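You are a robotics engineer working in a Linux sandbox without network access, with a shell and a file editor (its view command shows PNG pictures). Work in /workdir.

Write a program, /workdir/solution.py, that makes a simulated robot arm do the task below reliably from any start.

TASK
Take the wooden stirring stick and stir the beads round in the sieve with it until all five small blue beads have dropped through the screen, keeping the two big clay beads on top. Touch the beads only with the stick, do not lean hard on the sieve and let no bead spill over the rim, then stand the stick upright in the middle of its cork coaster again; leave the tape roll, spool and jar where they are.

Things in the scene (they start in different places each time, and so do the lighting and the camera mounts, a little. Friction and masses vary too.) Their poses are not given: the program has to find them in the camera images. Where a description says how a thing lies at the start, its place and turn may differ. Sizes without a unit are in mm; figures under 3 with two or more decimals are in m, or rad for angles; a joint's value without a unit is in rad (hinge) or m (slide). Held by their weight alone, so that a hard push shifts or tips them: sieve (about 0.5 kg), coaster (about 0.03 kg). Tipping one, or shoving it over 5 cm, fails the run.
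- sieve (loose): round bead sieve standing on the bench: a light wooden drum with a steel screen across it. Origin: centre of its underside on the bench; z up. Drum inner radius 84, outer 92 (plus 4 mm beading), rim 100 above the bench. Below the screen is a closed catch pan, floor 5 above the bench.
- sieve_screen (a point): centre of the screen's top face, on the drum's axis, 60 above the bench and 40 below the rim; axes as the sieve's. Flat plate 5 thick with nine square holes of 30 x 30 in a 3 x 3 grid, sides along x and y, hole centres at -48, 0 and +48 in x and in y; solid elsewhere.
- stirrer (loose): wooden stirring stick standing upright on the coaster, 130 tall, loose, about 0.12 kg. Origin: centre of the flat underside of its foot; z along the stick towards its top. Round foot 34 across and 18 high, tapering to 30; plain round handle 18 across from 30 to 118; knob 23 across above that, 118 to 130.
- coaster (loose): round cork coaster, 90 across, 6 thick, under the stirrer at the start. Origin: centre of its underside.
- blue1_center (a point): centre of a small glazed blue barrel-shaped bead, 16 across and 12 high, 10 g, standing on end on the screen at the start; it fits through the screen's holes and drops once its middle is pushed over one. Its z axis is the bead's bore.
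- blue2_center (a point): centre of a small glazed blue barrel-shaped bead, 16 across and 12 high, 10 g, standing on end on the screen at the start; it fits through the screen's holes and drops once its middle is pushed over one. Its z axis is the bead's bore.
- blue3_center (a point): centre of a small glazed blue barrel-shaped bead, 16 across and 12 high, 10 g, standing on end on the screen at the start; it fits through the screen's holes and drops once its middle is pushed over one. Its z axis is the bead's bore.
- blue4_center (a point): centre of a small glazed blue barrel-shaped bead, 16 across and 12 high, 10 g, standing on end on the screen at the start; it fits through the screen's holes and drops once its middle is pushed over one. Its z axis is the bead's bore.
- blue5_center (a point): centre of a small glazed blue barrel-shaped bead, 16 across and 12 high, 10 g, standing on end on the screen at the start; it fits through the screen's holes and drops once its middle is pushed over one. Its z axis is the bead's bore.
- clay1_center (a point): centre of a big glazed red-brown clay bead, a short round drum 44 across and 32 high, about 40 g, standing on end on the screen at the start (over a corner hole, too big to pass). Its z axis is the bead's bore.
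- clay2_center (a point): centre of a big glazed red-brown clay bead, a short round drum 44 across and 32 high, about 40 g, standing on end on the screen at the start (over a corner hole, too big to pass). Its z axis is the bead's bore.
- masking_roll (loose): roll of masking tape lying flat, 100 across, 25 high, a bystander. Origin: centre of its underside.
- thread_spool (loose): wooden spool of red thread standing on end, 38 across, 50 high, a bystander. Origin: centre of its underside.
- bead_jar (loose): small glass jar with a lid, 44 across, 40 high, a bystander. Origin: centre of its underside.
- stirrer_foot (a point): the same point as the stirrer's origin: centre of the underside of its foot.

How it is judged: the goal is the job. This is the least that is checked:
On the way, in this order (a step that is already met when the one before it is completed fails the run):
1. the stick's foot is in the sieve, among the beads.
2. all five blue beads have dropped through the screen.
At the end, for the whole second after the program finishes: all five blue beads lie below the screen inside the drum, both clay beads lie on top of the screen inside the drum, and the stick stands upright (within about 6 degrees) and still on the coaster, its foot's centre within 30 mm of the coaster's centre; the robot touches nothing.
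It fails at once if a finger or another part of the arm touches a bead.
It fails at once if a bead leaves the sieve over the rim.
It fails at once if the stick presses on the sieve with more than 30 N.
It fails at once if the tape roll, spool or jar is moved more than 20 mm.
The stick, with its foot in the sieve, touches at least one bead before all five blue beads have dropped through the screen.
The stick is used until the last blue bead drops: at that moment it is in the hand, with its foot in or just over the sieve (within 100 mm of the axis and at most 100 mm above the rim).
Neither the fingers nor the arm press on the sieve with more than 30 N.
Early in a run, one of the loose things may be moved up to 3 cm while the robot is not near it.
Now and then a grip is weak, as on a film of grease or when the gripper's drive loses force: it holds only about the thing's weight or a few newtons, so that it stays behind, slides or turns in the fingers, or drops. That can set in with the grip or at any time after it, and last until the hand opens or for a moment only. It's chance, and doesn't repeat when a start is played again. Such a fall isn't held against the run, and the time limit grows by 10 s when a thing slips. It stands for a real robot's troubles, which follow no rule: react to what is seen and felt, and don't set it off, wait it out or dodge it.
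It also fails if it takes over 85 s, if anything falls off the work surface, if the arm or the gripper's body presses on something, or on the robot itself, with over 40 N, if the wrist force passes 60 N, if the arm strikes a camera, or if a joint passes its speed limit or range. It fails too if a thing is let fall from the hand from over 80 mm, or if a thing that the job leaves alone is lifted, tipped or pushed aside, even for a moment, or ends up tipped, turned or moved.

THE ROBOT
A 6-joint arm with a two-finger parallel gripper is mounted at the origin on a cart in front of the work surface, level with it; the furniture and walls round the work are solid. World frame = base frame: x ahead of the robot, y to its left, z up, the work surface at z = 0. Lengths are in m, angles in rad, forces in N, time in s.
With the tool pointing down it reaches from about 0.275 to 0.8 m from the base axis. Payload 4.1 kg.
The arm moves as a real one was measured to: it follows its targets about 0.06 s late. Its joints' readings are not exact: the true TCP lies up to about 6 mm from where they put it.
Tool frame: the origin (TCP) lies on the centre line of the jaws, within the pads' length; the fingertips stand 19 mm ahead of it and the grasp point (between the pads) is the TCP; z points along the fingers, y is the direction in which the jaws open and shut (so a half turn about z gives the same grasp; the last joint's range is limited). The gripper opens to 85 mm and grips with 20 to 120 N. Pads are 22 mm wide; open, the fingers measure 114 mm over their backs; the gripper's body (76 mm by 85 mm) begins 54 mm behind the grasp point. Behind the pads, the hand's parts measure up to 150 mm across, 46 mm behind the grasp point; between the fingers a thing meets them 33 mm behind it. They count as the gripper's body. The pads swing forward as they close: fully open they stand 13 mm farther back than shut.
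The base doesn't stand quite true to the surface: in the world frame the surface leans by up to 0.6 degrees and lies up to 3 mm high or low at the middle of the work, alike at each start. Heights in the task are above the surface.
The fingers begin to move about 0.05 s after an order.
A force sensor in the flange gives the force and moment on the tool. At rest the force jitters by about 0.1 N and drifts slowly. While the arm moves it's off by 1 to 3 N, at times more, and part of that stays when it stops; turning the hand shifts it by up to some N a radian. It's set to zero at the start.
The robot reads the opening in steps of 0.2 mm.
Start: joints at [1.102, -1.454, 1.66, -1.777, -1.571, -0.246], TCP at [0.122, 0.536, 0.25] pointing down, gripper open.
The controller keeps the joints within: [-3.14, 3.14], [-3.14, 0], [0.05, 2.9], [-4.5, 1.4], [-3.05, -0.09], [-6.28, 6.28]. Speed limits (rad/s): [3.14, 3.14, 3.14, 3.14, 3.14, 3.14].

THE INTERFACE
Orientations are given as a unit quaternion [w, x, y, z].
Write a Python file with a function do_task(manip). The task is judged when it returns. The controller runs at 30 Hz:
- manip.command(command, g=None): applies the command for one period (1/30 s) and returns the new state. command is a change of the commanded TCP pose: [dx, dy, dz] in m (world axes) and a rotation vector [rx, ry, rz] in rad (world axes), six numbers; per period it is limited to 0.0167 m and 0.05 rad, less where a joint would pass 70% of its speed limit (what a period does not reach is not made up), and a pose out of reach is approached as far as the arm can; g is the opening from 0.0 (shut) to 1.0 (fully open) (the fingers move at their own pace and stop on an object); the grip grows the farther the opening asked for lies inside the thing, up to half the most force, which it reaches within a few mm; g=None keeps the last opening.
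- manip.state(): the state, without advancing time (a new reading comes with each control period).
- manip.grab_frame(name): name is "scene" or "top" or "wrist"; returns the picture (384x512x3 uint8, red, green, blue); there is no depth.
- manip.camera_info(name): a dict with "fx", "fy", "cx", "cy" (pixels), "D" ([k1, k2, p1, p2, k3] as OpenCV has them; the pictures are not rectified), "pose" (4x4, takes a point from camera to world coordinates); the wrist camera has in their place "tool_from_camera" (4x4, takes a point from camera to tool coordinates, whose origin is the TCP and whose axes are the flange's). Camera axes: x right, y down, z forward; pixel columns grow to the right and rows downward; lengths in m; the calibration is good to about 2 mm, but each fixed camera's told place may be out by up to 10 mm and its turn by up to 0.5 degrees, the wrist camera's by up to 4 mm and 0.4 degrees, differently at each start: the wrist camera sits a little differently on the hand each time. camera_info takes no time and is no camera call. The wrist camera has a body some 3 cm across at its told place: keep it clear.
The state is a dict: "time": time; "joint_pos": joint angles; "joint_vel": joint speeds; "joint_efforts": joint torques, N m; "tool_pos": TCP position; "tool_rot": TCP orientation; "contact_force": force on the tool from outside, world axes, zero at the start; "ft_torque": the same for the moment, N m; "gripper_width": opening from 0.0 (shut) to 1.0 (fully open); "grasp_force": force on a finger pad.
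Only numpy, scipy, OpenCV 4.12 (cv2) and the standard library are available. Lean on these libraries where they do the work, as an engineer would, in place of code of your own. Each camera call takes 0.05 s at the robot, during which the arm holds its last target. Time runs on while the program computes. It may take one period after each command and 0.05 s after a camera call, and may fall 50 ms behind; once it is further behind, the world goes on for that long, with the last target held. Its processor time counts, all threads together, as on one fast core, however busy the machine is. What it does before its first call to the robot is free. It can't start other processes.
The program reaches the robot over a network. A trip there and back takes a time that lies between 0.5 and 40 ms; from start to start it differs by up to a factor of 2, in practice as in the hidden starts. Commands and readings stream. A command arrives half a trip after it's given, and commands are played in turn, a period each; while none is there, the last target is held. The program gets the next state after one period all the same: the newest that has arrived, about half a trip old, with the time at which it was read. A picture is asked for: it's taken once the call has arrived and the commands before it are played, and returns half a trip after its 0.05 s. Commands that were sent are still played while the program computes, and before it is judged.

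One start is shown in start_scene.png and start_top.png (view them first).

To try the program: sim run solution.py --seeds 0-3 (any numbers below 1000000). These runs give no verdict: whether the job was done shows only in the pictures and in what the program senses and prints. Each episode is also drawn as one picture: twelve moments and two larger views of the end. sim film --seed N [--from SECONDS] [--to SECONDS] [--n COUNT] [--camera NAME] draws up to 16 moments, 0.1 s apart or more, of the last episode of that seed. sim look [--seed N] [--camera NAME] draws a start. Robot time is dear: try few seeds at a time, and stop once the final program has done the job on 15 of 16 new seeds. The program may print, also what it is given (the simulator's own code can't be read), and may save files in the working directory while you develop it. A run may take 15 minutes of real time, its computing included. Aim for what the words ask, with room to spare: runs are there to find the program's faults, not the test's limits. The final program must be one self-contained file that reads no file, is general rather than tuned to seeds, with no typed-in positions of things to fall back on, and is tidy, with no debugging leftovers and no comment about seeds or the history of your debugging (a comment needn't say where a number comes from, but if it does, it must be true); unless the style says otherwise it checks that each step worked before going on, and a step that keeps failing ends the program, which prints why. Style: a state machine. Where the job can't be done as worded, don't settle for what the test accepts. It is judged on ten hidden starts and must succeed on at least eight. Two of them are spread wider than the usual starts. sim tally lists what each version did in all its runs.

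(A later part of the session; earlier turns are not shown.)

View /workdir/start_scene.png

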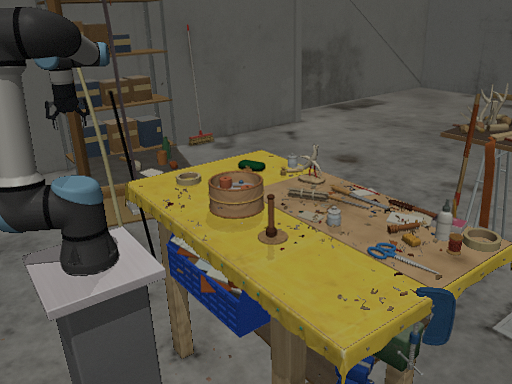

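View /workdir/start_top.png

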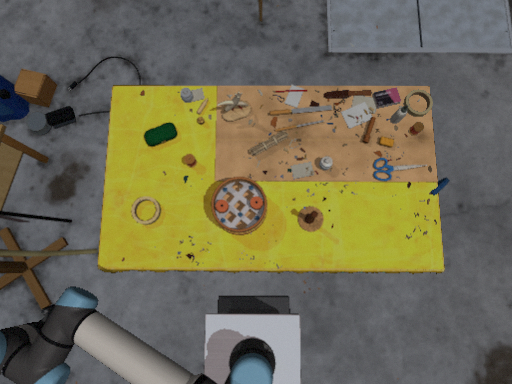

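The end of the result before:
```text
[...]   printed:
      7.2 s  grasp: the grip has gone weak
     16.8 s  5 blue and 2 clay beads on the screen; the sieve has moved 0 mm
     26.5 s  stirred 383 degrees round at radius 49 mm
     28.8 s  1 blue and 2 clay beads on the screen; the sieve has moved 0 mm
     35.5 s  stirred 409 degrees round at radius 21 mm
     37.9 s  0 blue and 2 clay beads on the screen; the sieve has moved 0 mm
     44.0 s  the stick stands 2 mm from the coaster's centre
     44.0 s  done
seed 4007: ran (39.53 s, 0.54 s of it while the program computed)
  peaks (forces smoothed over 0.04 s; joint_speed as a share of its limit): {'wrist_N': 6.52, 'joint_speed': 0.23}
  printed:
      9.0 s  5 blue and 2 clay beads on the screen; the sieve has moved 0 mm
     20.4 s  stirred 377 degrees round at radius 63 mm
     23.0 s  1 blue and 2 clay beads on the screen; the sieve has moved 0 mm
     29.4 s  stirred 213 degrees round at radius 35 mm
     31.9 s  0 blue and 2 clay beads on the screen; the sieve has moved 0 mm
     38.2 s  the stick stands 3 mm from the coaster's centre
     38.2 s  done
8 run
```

```bash
cd /workdir; sim run solution.py --seeds 4008-4015 | grep -v drawn; python3 -c "
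import cv2,glob,numpy as np
T=[];W=[]
for s in range(4000,4016):
    im=cv2.imread(glob.glob(f'pics/film_*_{s}.png')[0]); T.append(cv2.resize(im[800:1030,700:1120],None,fx=1.15,fy=1.15)); W.append(cv2.resize(im[675:,:600],(400,300)))
g=lambda a:np.vstack([np.hstack(a[i:i+4]) for i in range(0,16,4)])
cv2.imwrite('m.png',g(T)); cv2.imwrite('m2.png',g(W))"
```

View /workdir/m.png

View /workdir/m2.png

```text
seed 4008: ran (38.56 s, 0.35 s of it while the program computed)
  peaks (forces smoothed over 0.04 s; joint_speed as a share of its limit): {'wrist_N': 8.05, 'joint_speed': 0.23}
  printed:
      8.2 s  5 blue and 2 clay beads on the screen; the sieve has moved 0 mm
     19.6 s  stirred 377 degrees round at radius 63 mm
     22.2 s  1 blue and 2 clay beads on the screen; the sieve has moved 0 mm
     28.5 s  stirred 213 degrees round at radius 35 mm
     31.0 s  0 blue and 2 clay beads on the screen; the sieve has moved 0 mm
     37.2 s  the stick stands 2 mm from the coaster's centre
     37.2 s  done
seed 4009: ran (41.31 s, 0.43 s of it while the program computed)
  peaks (forces smoothed over 0.04 s; joint_speed as a share of its limit): {'wrist_N': 9.01, 'joint_speed': 0.21}
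  printed:
      9.4 s  5 blue and 2 clay beads on the screen; the sieve has moved 0 mm
     21.0 s  stirred 377 degrees round at radius 63 mm
     23.5 s  1 blue and 2 clay beads on the screen; the sieve has moved 0 mm
     30.1 s  stirred 217 degrees round at radius 35 mm
     32.5 s  0 blue and 2 clay beads on the screen; the sieve has moved 0 mm
     40.0 s  the stick stands 2 mm from the coaster's centre
     40.0 s  done
seed 4010: ran (36.88 s, 0.47 s of it while the program computed)
  peaks (forces smoothed over 0.04 s; joint_speed as a share of its limit): {'wrist_N': 6.71, 'joint_speed': 0.23}
  printed:
      8.8 s  5 blue and 2 clay beads on the screen; the sieve has moved 0 mm
     18.6 s  stirred 383 degrees round at radius 49 mm
     20.9 s  1 blue and 2 clay beads on the screen; the sieve has moved 0 mm
     27.6 s  stirred 409 degrees round at radius 21 mm
     30.0 s  0 blue and 2 clay beads on the screen; the sieve has moved 0 mm
     35.6 s  the stick stands 2 mm from the coaster's centre
     35.6 s  done
seed 4011: ran (41.37 s, 0.42 s of it while the program computed)
  peaks (forces smoothed over 0.04 s; joint_speed as a share of its limit): {'wrist_N': 9.16, 'joint_speed': 0.24}
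  printed:
     10.6 s  5 blue and 2 clay beads on the screen; the sieve has moved 0 mm
     22.2 s  stirred 377 degrees round at radius 63 mm
     24.7 s  1 blue and 2 clay beads on the screen; the sieve has moved 0 mm
     31.3 s  stirred 217 degrees round at radius 35 mm
     33.9 s  0 blue and 2 clay beads on the screen; the sieve has moved 1 mm
     40.0 s  the stick stands 2 mm from the coaster's centre
     40.0 s  done
seed 4012: ran (41.4 s, 0.41 s of it while the program computed)
  peaks (forces smoothed over 0.04 s; joint_speed as a share of its limit): {'wrist_N': 6.61, 'joint_speed': 0.21}
  printed:
     10.6 s  5 blue and 2 clay beads on the screen; the sieve has moved 0 mm
     20.9 s  stirred 383 degrees round at radius 49 mm
     23.6 s  1 blue and 2 clay beads on the screen; the sieve has moved 0 mm
     30.4 s  stirred 409 degrees round at radius 21 mm
     33.0 s  0 blue and 2 clay beads on the screen; the sieve has moved 0 mm
     40.1 s  the stick stands 1 mm from the coaster's centre
     40.1 s  done
seed 4013: ran (42.81 s, 0.48 s of it while the program computed)
  peaks (forces smoothed over 0.04 s; joint_speed as a share of its limit): {'wrist_N': 10.98, 'joint_speed': 0.24}
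  printed:
     11.7 s  5 blue and 2 clay beads on the screen; the sieve has moved 0 mm
     23.2 s  stirred 377 degrees round at radius 63 mm
     25.7 s  1 blue and 2 clay beads on the screen; the sieve has moved 0 mm
     32.0 s  stirred 213 degrees round at radius 35 mm
     34.7 s  0 blue and 2 clay beads on the screen; the sieve has moved 0 mm
     41.5 s  the stick stands 2 mm from the coaster's centre
     41.5 s  done
seed 4014: ran (65.94 s, 0.52 s of it while the program computed)
  peaks (forces smoothed over 0.04 s; joint_speed as a share of its limit): {'wrist_N': 8.77, 'joint_speed': 0.21}
  printed:
      4.8 s  grasp: the grip has gone weak
     14.9 s  5 blue and 2 clay beads on the screen; the sieve has moved 0 mm
     18.6 s  dip: the grip has gone weak
     34.5 s  5 blue and 2 clay beads on the screen; the sieve has moved 0 mm
     46.1 s  stirred 377 degrees round at radius 63 mm
     48.7 s  1 blue and 2 clay beads on the screen; the sieve has moved 0 mm
     55.1 s  stirred 213 degrees round at radius 35 mm
     57.6 s  0 blue and 2 clay beads on the screen; the sieve has moved 0 mm
     64.6 s  the stick stands 2 mm from the coaster's centre
     64.6 s  done
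seed 4015: ran (41.29 s, 0.43 s of it while the program computed)
  peaks (forces smoothed over 0.04 s; joint_speed as a share of its limit): {'wrist_N': 8.63, 'joint_speed': 0.23}
  printed:
     11.1 s  5 blue and 2 clay beads on the screen; the sieve has moved 0 mm
     21.3 s  stirred 383 degrees round at radius 49 mm
     23.9 s  1 blue and 2 clay beads on the screen; the sieve has moved 0 mm
     30.6 s  stirred 409 degrees round at radius 21 mm
     33.2 s  0 blue and 2 clay beads on the screen; the sieve has moved 0 mm
     40.0 s  the stick stands 2 mm from the coaster's centre
     40.0 s  done
8 run
```

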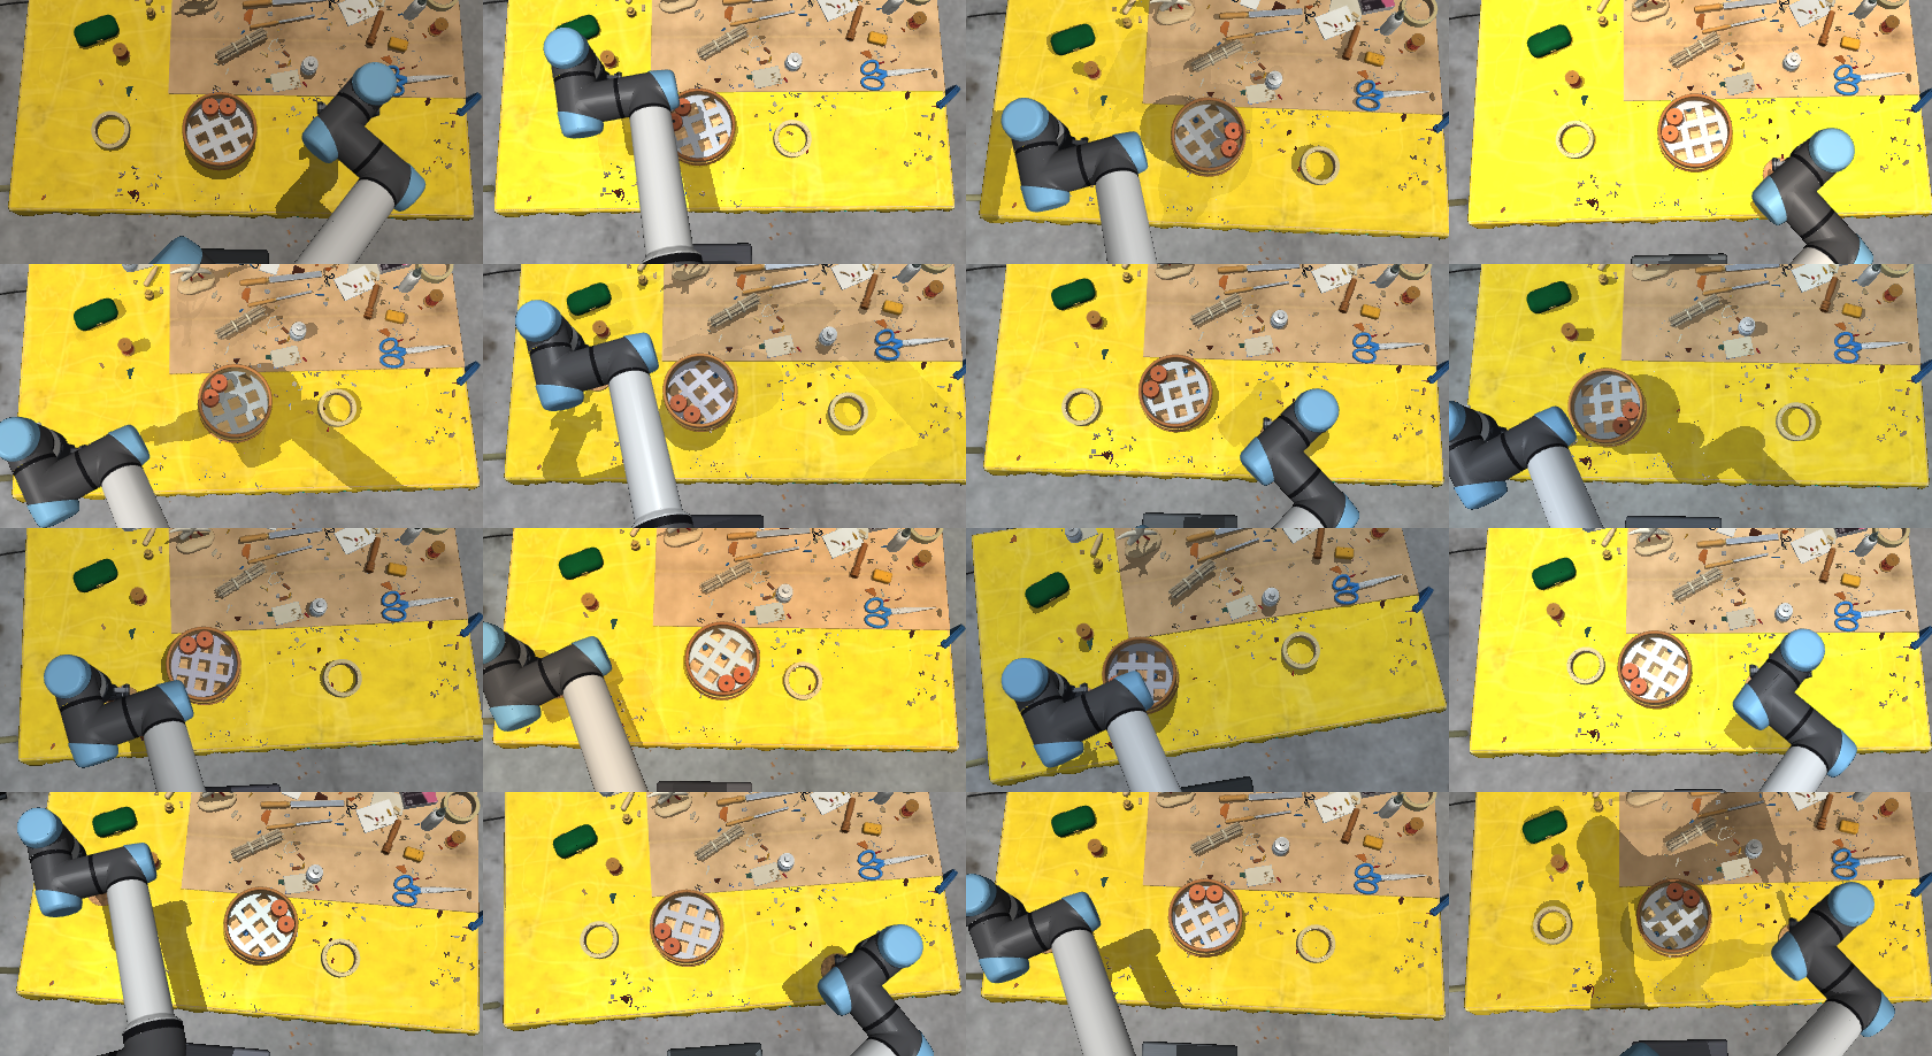

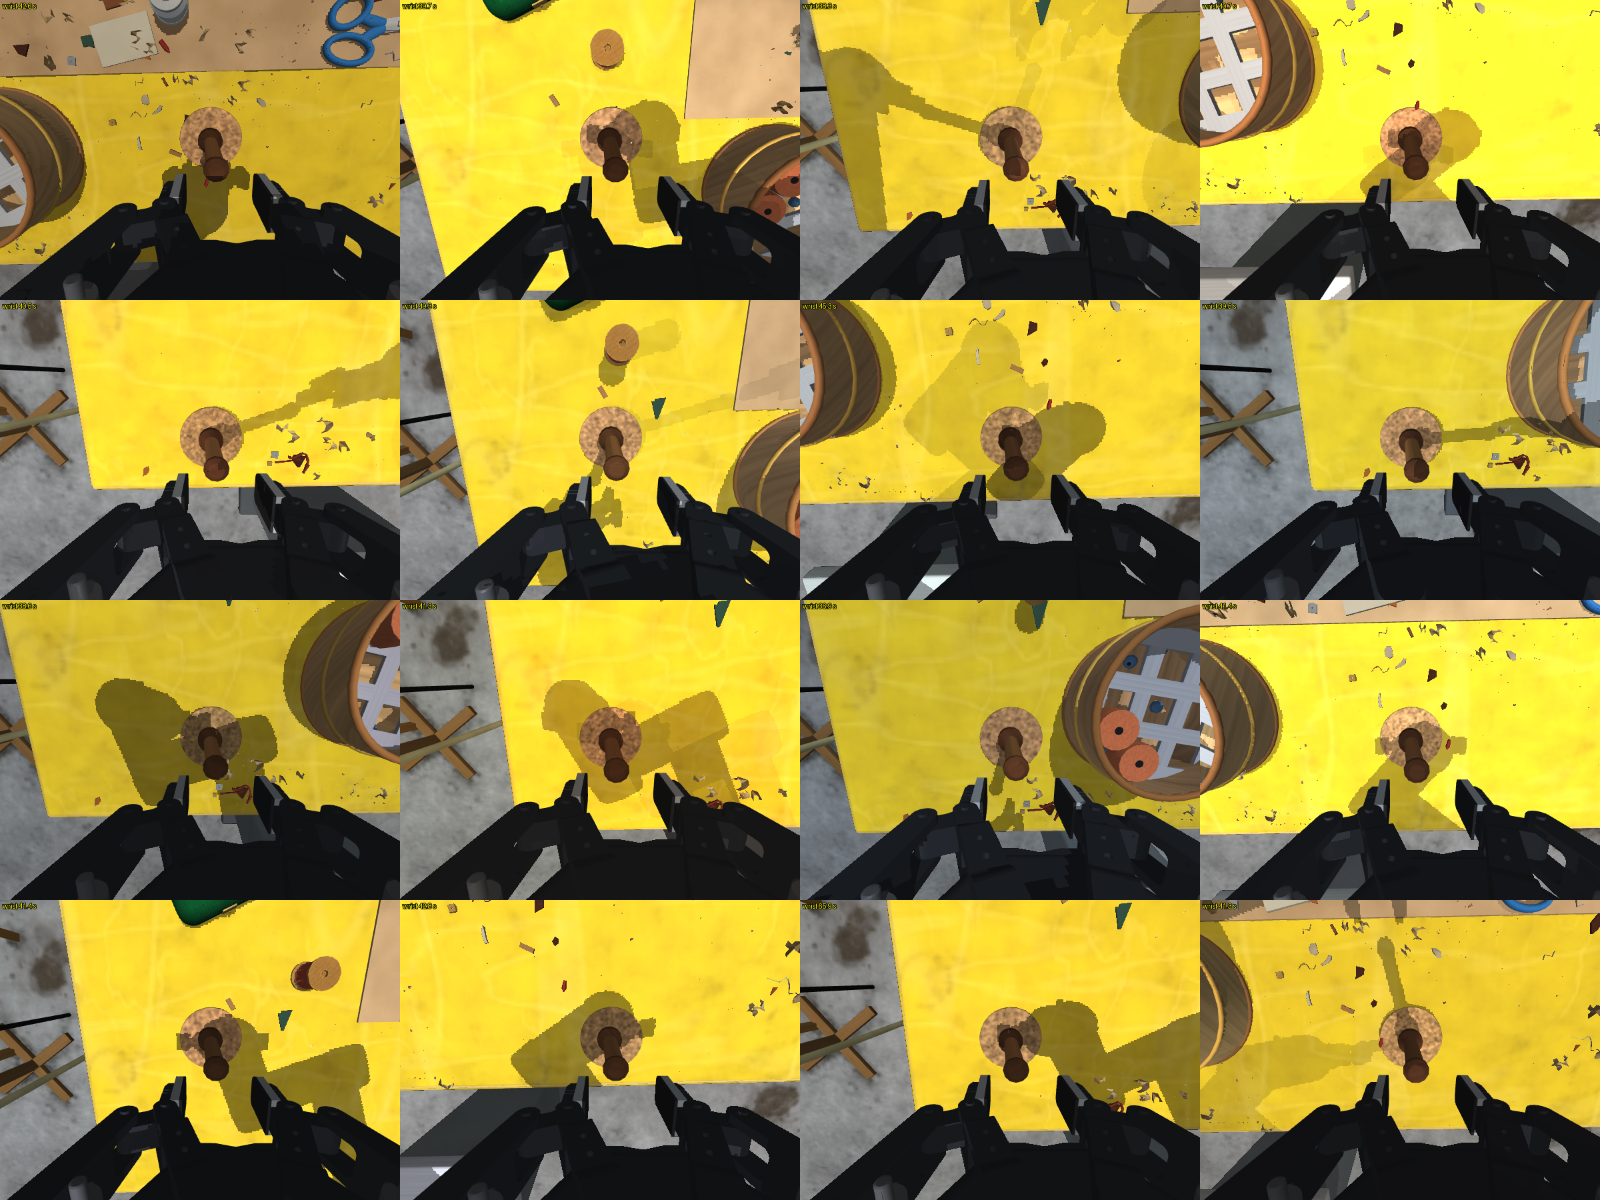

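```bash
cd /workdir; python3 -c "
import cv2,glob,numpy as np
L=lambda s:cv2.imread(glob.glob(f'pics/film_*_{s}.png')[0])
a=[L(4010)[700:1000,380:600],L(4001)[825:1125,380:600],L(4012)[865:965,890:964],L(4001)[865:965,860:934]]
cv2.imwrite('m.png',np.hstack([cv2.resize(i,(440,600),interpolation=cv2.INTER_CUBIC) for i in a]))"; md5sum solution.py; sim tally | tail -30; sed -n 1,75p solution.py; grep -n -i "seed\|debug" solution.py; rm -f dev*.py probe.py t[0-9]*.py base.py vis.py inj* rec.txt b.txt plot.py; ls
```

View /workdir/m.png

```text
c5205590db198d79cf1f6e54d2c5ebcc  solution.py
versions 1-8: 18 runs
version 9, dev_d.py: 1 runs, on seeds 40; peak wrist force 3 N, highest fall 0 mm, largest shift of a thing to be left alone 0 mm
version 10, dev_e.py: 1 runs, on seeds 41; peak wrist force 8 N, highest fall 33 mm, largest shift of a thing to be left alone 0 mm
version 11, dev_f.py: 1 runs, on seeds 42; peak wrist force 10 N, highest fall 31 mm, largest shift of a thing to be left alone 0 mm
version 12, solution.py: 4 runs, on seeds 100-103; peak wrist force 9 N, highest fall 34 mm, largest shift of a thing to be left alone 0 mm
version 13, dev_g.py: 1 runs, on seeds 43; peak wrist force 6 N, highest fall 4 mm, largest shift of a thing to be left alone 0 mm
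version 14, dev_h.py: 1 runs, on seeds 44; peak wrist force 3 N, highest fall 0 mm, largest shift of a thing to be left alone 0 mm
version 15, dev_g.py: 1 runs, on seeds 43; peak wrist force 6 N, highest fall 0 mm, largest shift of a thing to be left alone 0 mm
version 16, solution.py: 6 runs, on seeds 2000-2005; peak wrist force 10 N, highest fall 34 mm, largest shift of a thing to be left alone 0 mm
version 17, dev.py: 1 runs, on seeds 2000; peak wrist force 0 N, highest fall 0 mm, largest shift of a thing to be left alone 0 mm
version 18, solution.py: 6 runs, on seeds 2000,3000-3004; peak wrist force 10 N, highest fall 35 mm, largest shift of a thing to be left alone 0 mm
version 19, dev.py: 1 runs, on seeds 2000; peak wrist force 10 N, highest fall 34 mm, largest shift of a thing to be left alone 0 mm
version 20, solution.py as it stands: 16 runs, on seeds 4000-4015; peak wrist force 11 N, highest fall 36 mm, largest shift of a thing to be left alone 0 mm
"""Stir the blue beads through the sieve with the stick, then stand the stick on its coaster.

A state machine (class Job):

    survey -> find_stick -> grasp -> inspect -> put_back -> verify
                                      ^   |
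                                   stir <- dip

    the grip weakens or the stick shifts:  set_down -> find_stick (or verify, once stirred)
    the hand is empty:                     search   -> find_stick

The fixed cameras give rough places, the wrist camera exact ones, and the heights of the screen
and the coaster are found by touch. A stick that has fallen over is not picked up: the program
stops and says so. Lengths are in m, angles in rad, forces in N.
"""
from collections import Counter, deque, namedtuple

import cv2
import numpy as np
from scipy.interpolate import make_interp_spline
from scipy.ndimage import gaussian_filter1d, map_coordinates
from scipy.optimize import least_squares
from scipy.spatial.transform import Rotation

# The things.
DRUM_R, SCREEN_Z, RIM_Z = 0.084, 0.060, 0.100
HOLE_PITCH, HOLE_HALF = 0.048, 0.015
BLUE_R, BLUE_H, BLUE_COUNT = 0.008, 0.012, 5
CLAY_R, CLAY_H, CLAY_COUNT = 0.022, 0.032, 2
COASTER_R, COASTER_Z = 0.045, 0.006
FOOT_R, HANDLE_R, KNOB_R, STICK_LENGTH = 0.017, 0.009, 0.0115, 0.130
KNOB_START = 0.118
STICK_WEIGHT = 1.2
FOOT_RINGS = ((0.0, FOOT_R), (0.018, FOOT_R))                       # (height, radius)
KNOB_RINGS = ((0.120, KNOB_R), (0.125, KNOB_R), (STICK_LENGTH, 0.007))

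# The robot.
PERIOD = 1 / 30
MAX_OPENING = 0.085
SENSOR_TO_FOOT = 0.27        # lever from the force sensor to the held stick's foot
UP = np.array([0.0, 0.0, 1.0])
DOWN = Rotation.from_euler("x", np.pi)      # fingers down, wrist camera on the +x side

# The way of working.
GRIP_HEIGHT = 0.092          # TCP above the foot: the pads lie on the handle, under the knob
JAWS_OPEN = 0.55
JAWS_SLACK = (2 * HANDLE_R + 0.001) / MAX_OPENING
CARRY_Z = RIM_Z + 0.026      # height of the foot in transit
STIR_GAP = 0.0035            # foot above the screen
STIR_SPEED = 0.06
STROKE = 0.055               # the hold is checked after this much stirring
PATH_STEP = 0.0025
LAP_RADII = (0.014, 0.021, 0.028, 0.035, 0.042, 0.049, 0.056, 0.063)
ENTRY_RADIUS = 0.056         # the foot is lowered no farther out than this
VIEWPOINTS = ((-0.046, -0.039), (-0.046, 0.039))    # together they show the whole screen
TOUCH_FORCE = 2.0
JAM_FORCE = 1.4              # sideways on the foot: about what starts to slide the sieve
STOP_FORCE = 6.0
WEAK_GRIP = 30.0             # pad force; a sound grip has about twice this
MAX_SIEVE_SHIFT = 0.035
STICK_SEEN, HELD_SEEN, COASTER_SEEN = 0.6, 0.42, 0.3     # least outline scores
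TIME_LIMIT, SLIP_ALLOWANCE, PUT_BACK_TIME = 85.0, 10.0, 15.0
MAX_FAILURES = 4

Sieve = namedtuple("Sieve", "centre z yaw")
Lap = namedtuple("Lap", "path radius sense")


class StepFailed(Exception):
    """A step did not work; the job goes on in the state `retry`."""

    def __init__(self, reason, retry):
        super().__init__(reason)
        self.retry = retry

d
m.png
m2.png
pics
solution.py
start_scene.png
start_top.png
```

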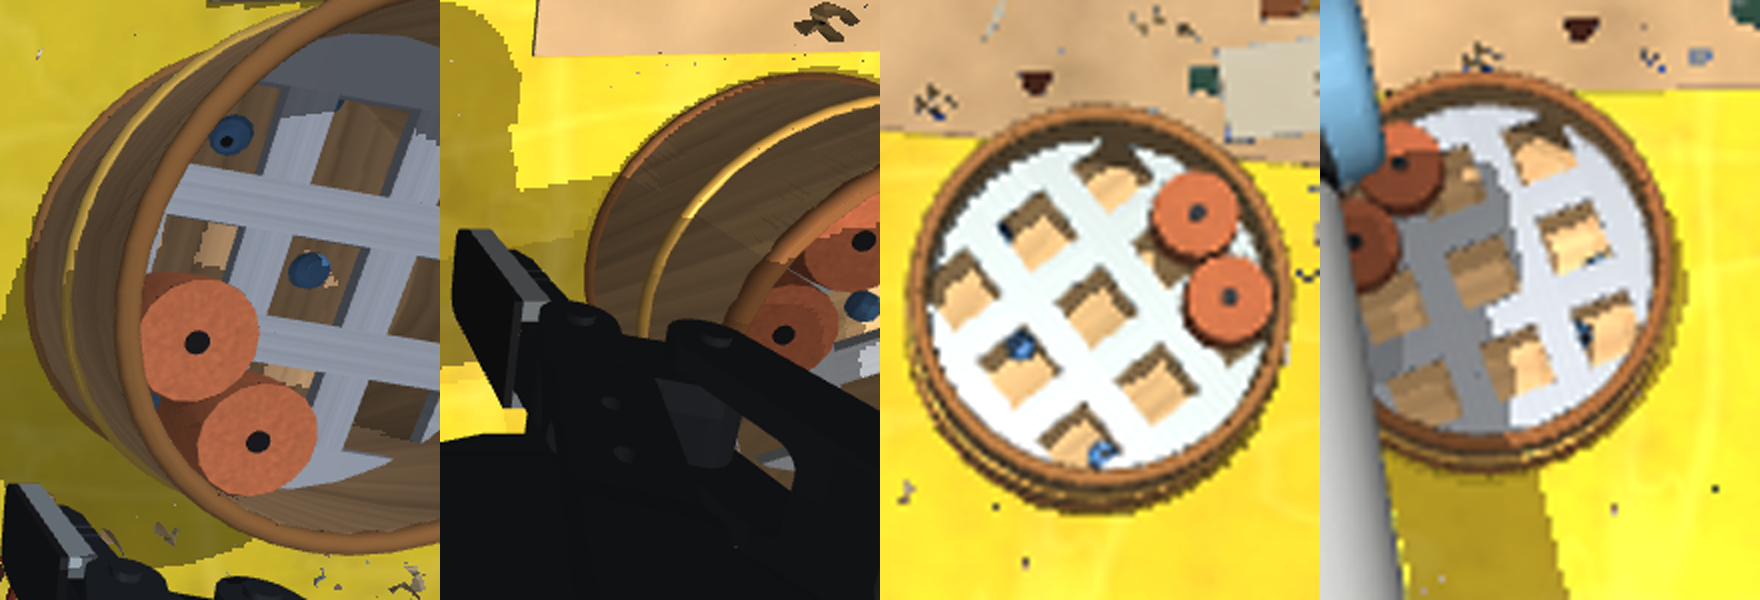

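```bash
cd /workdir; sim film --seed 4010 --from 28.9 --to 30.0 --n 4 --camera wrist
```

```text
picture: /workdir/pics/part_1_4010.png
```

View /workdir/pics/part_1_4010.png

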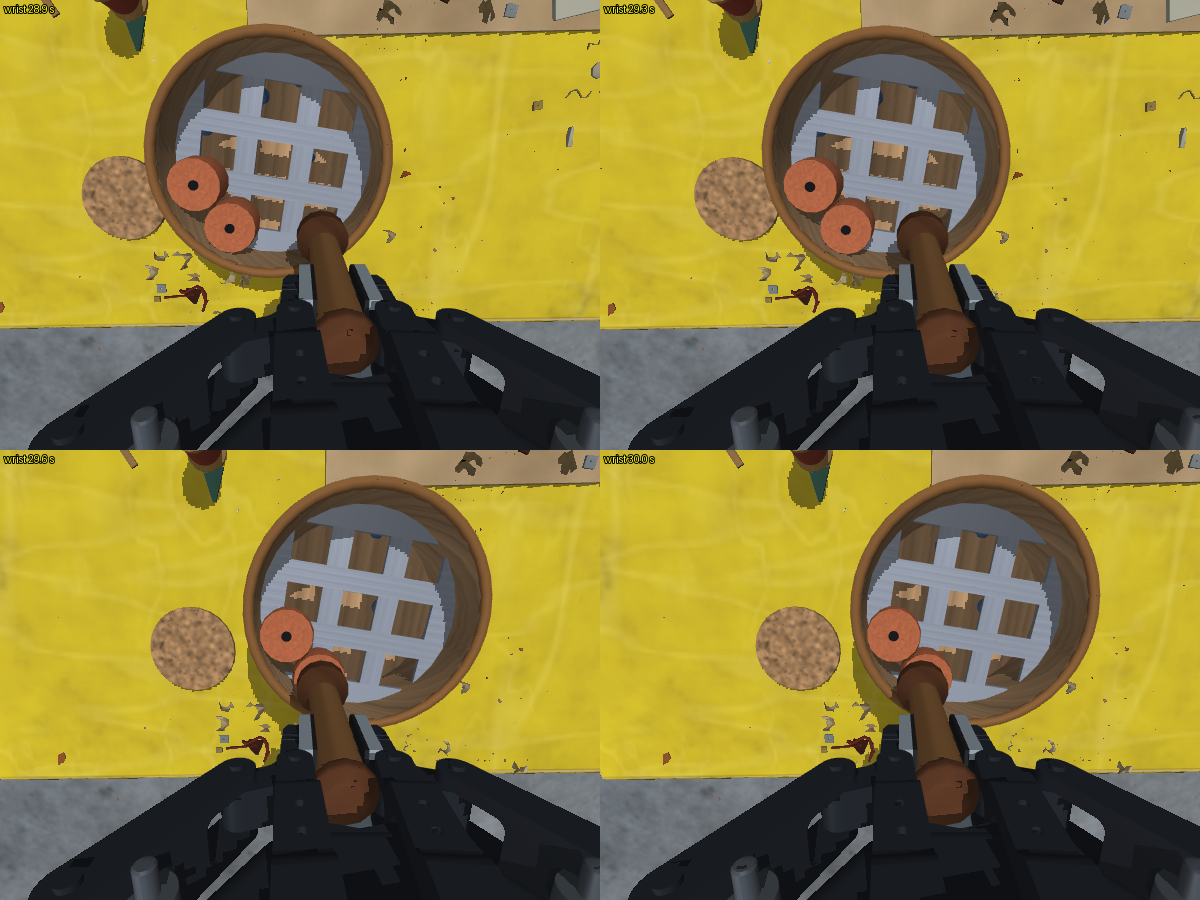

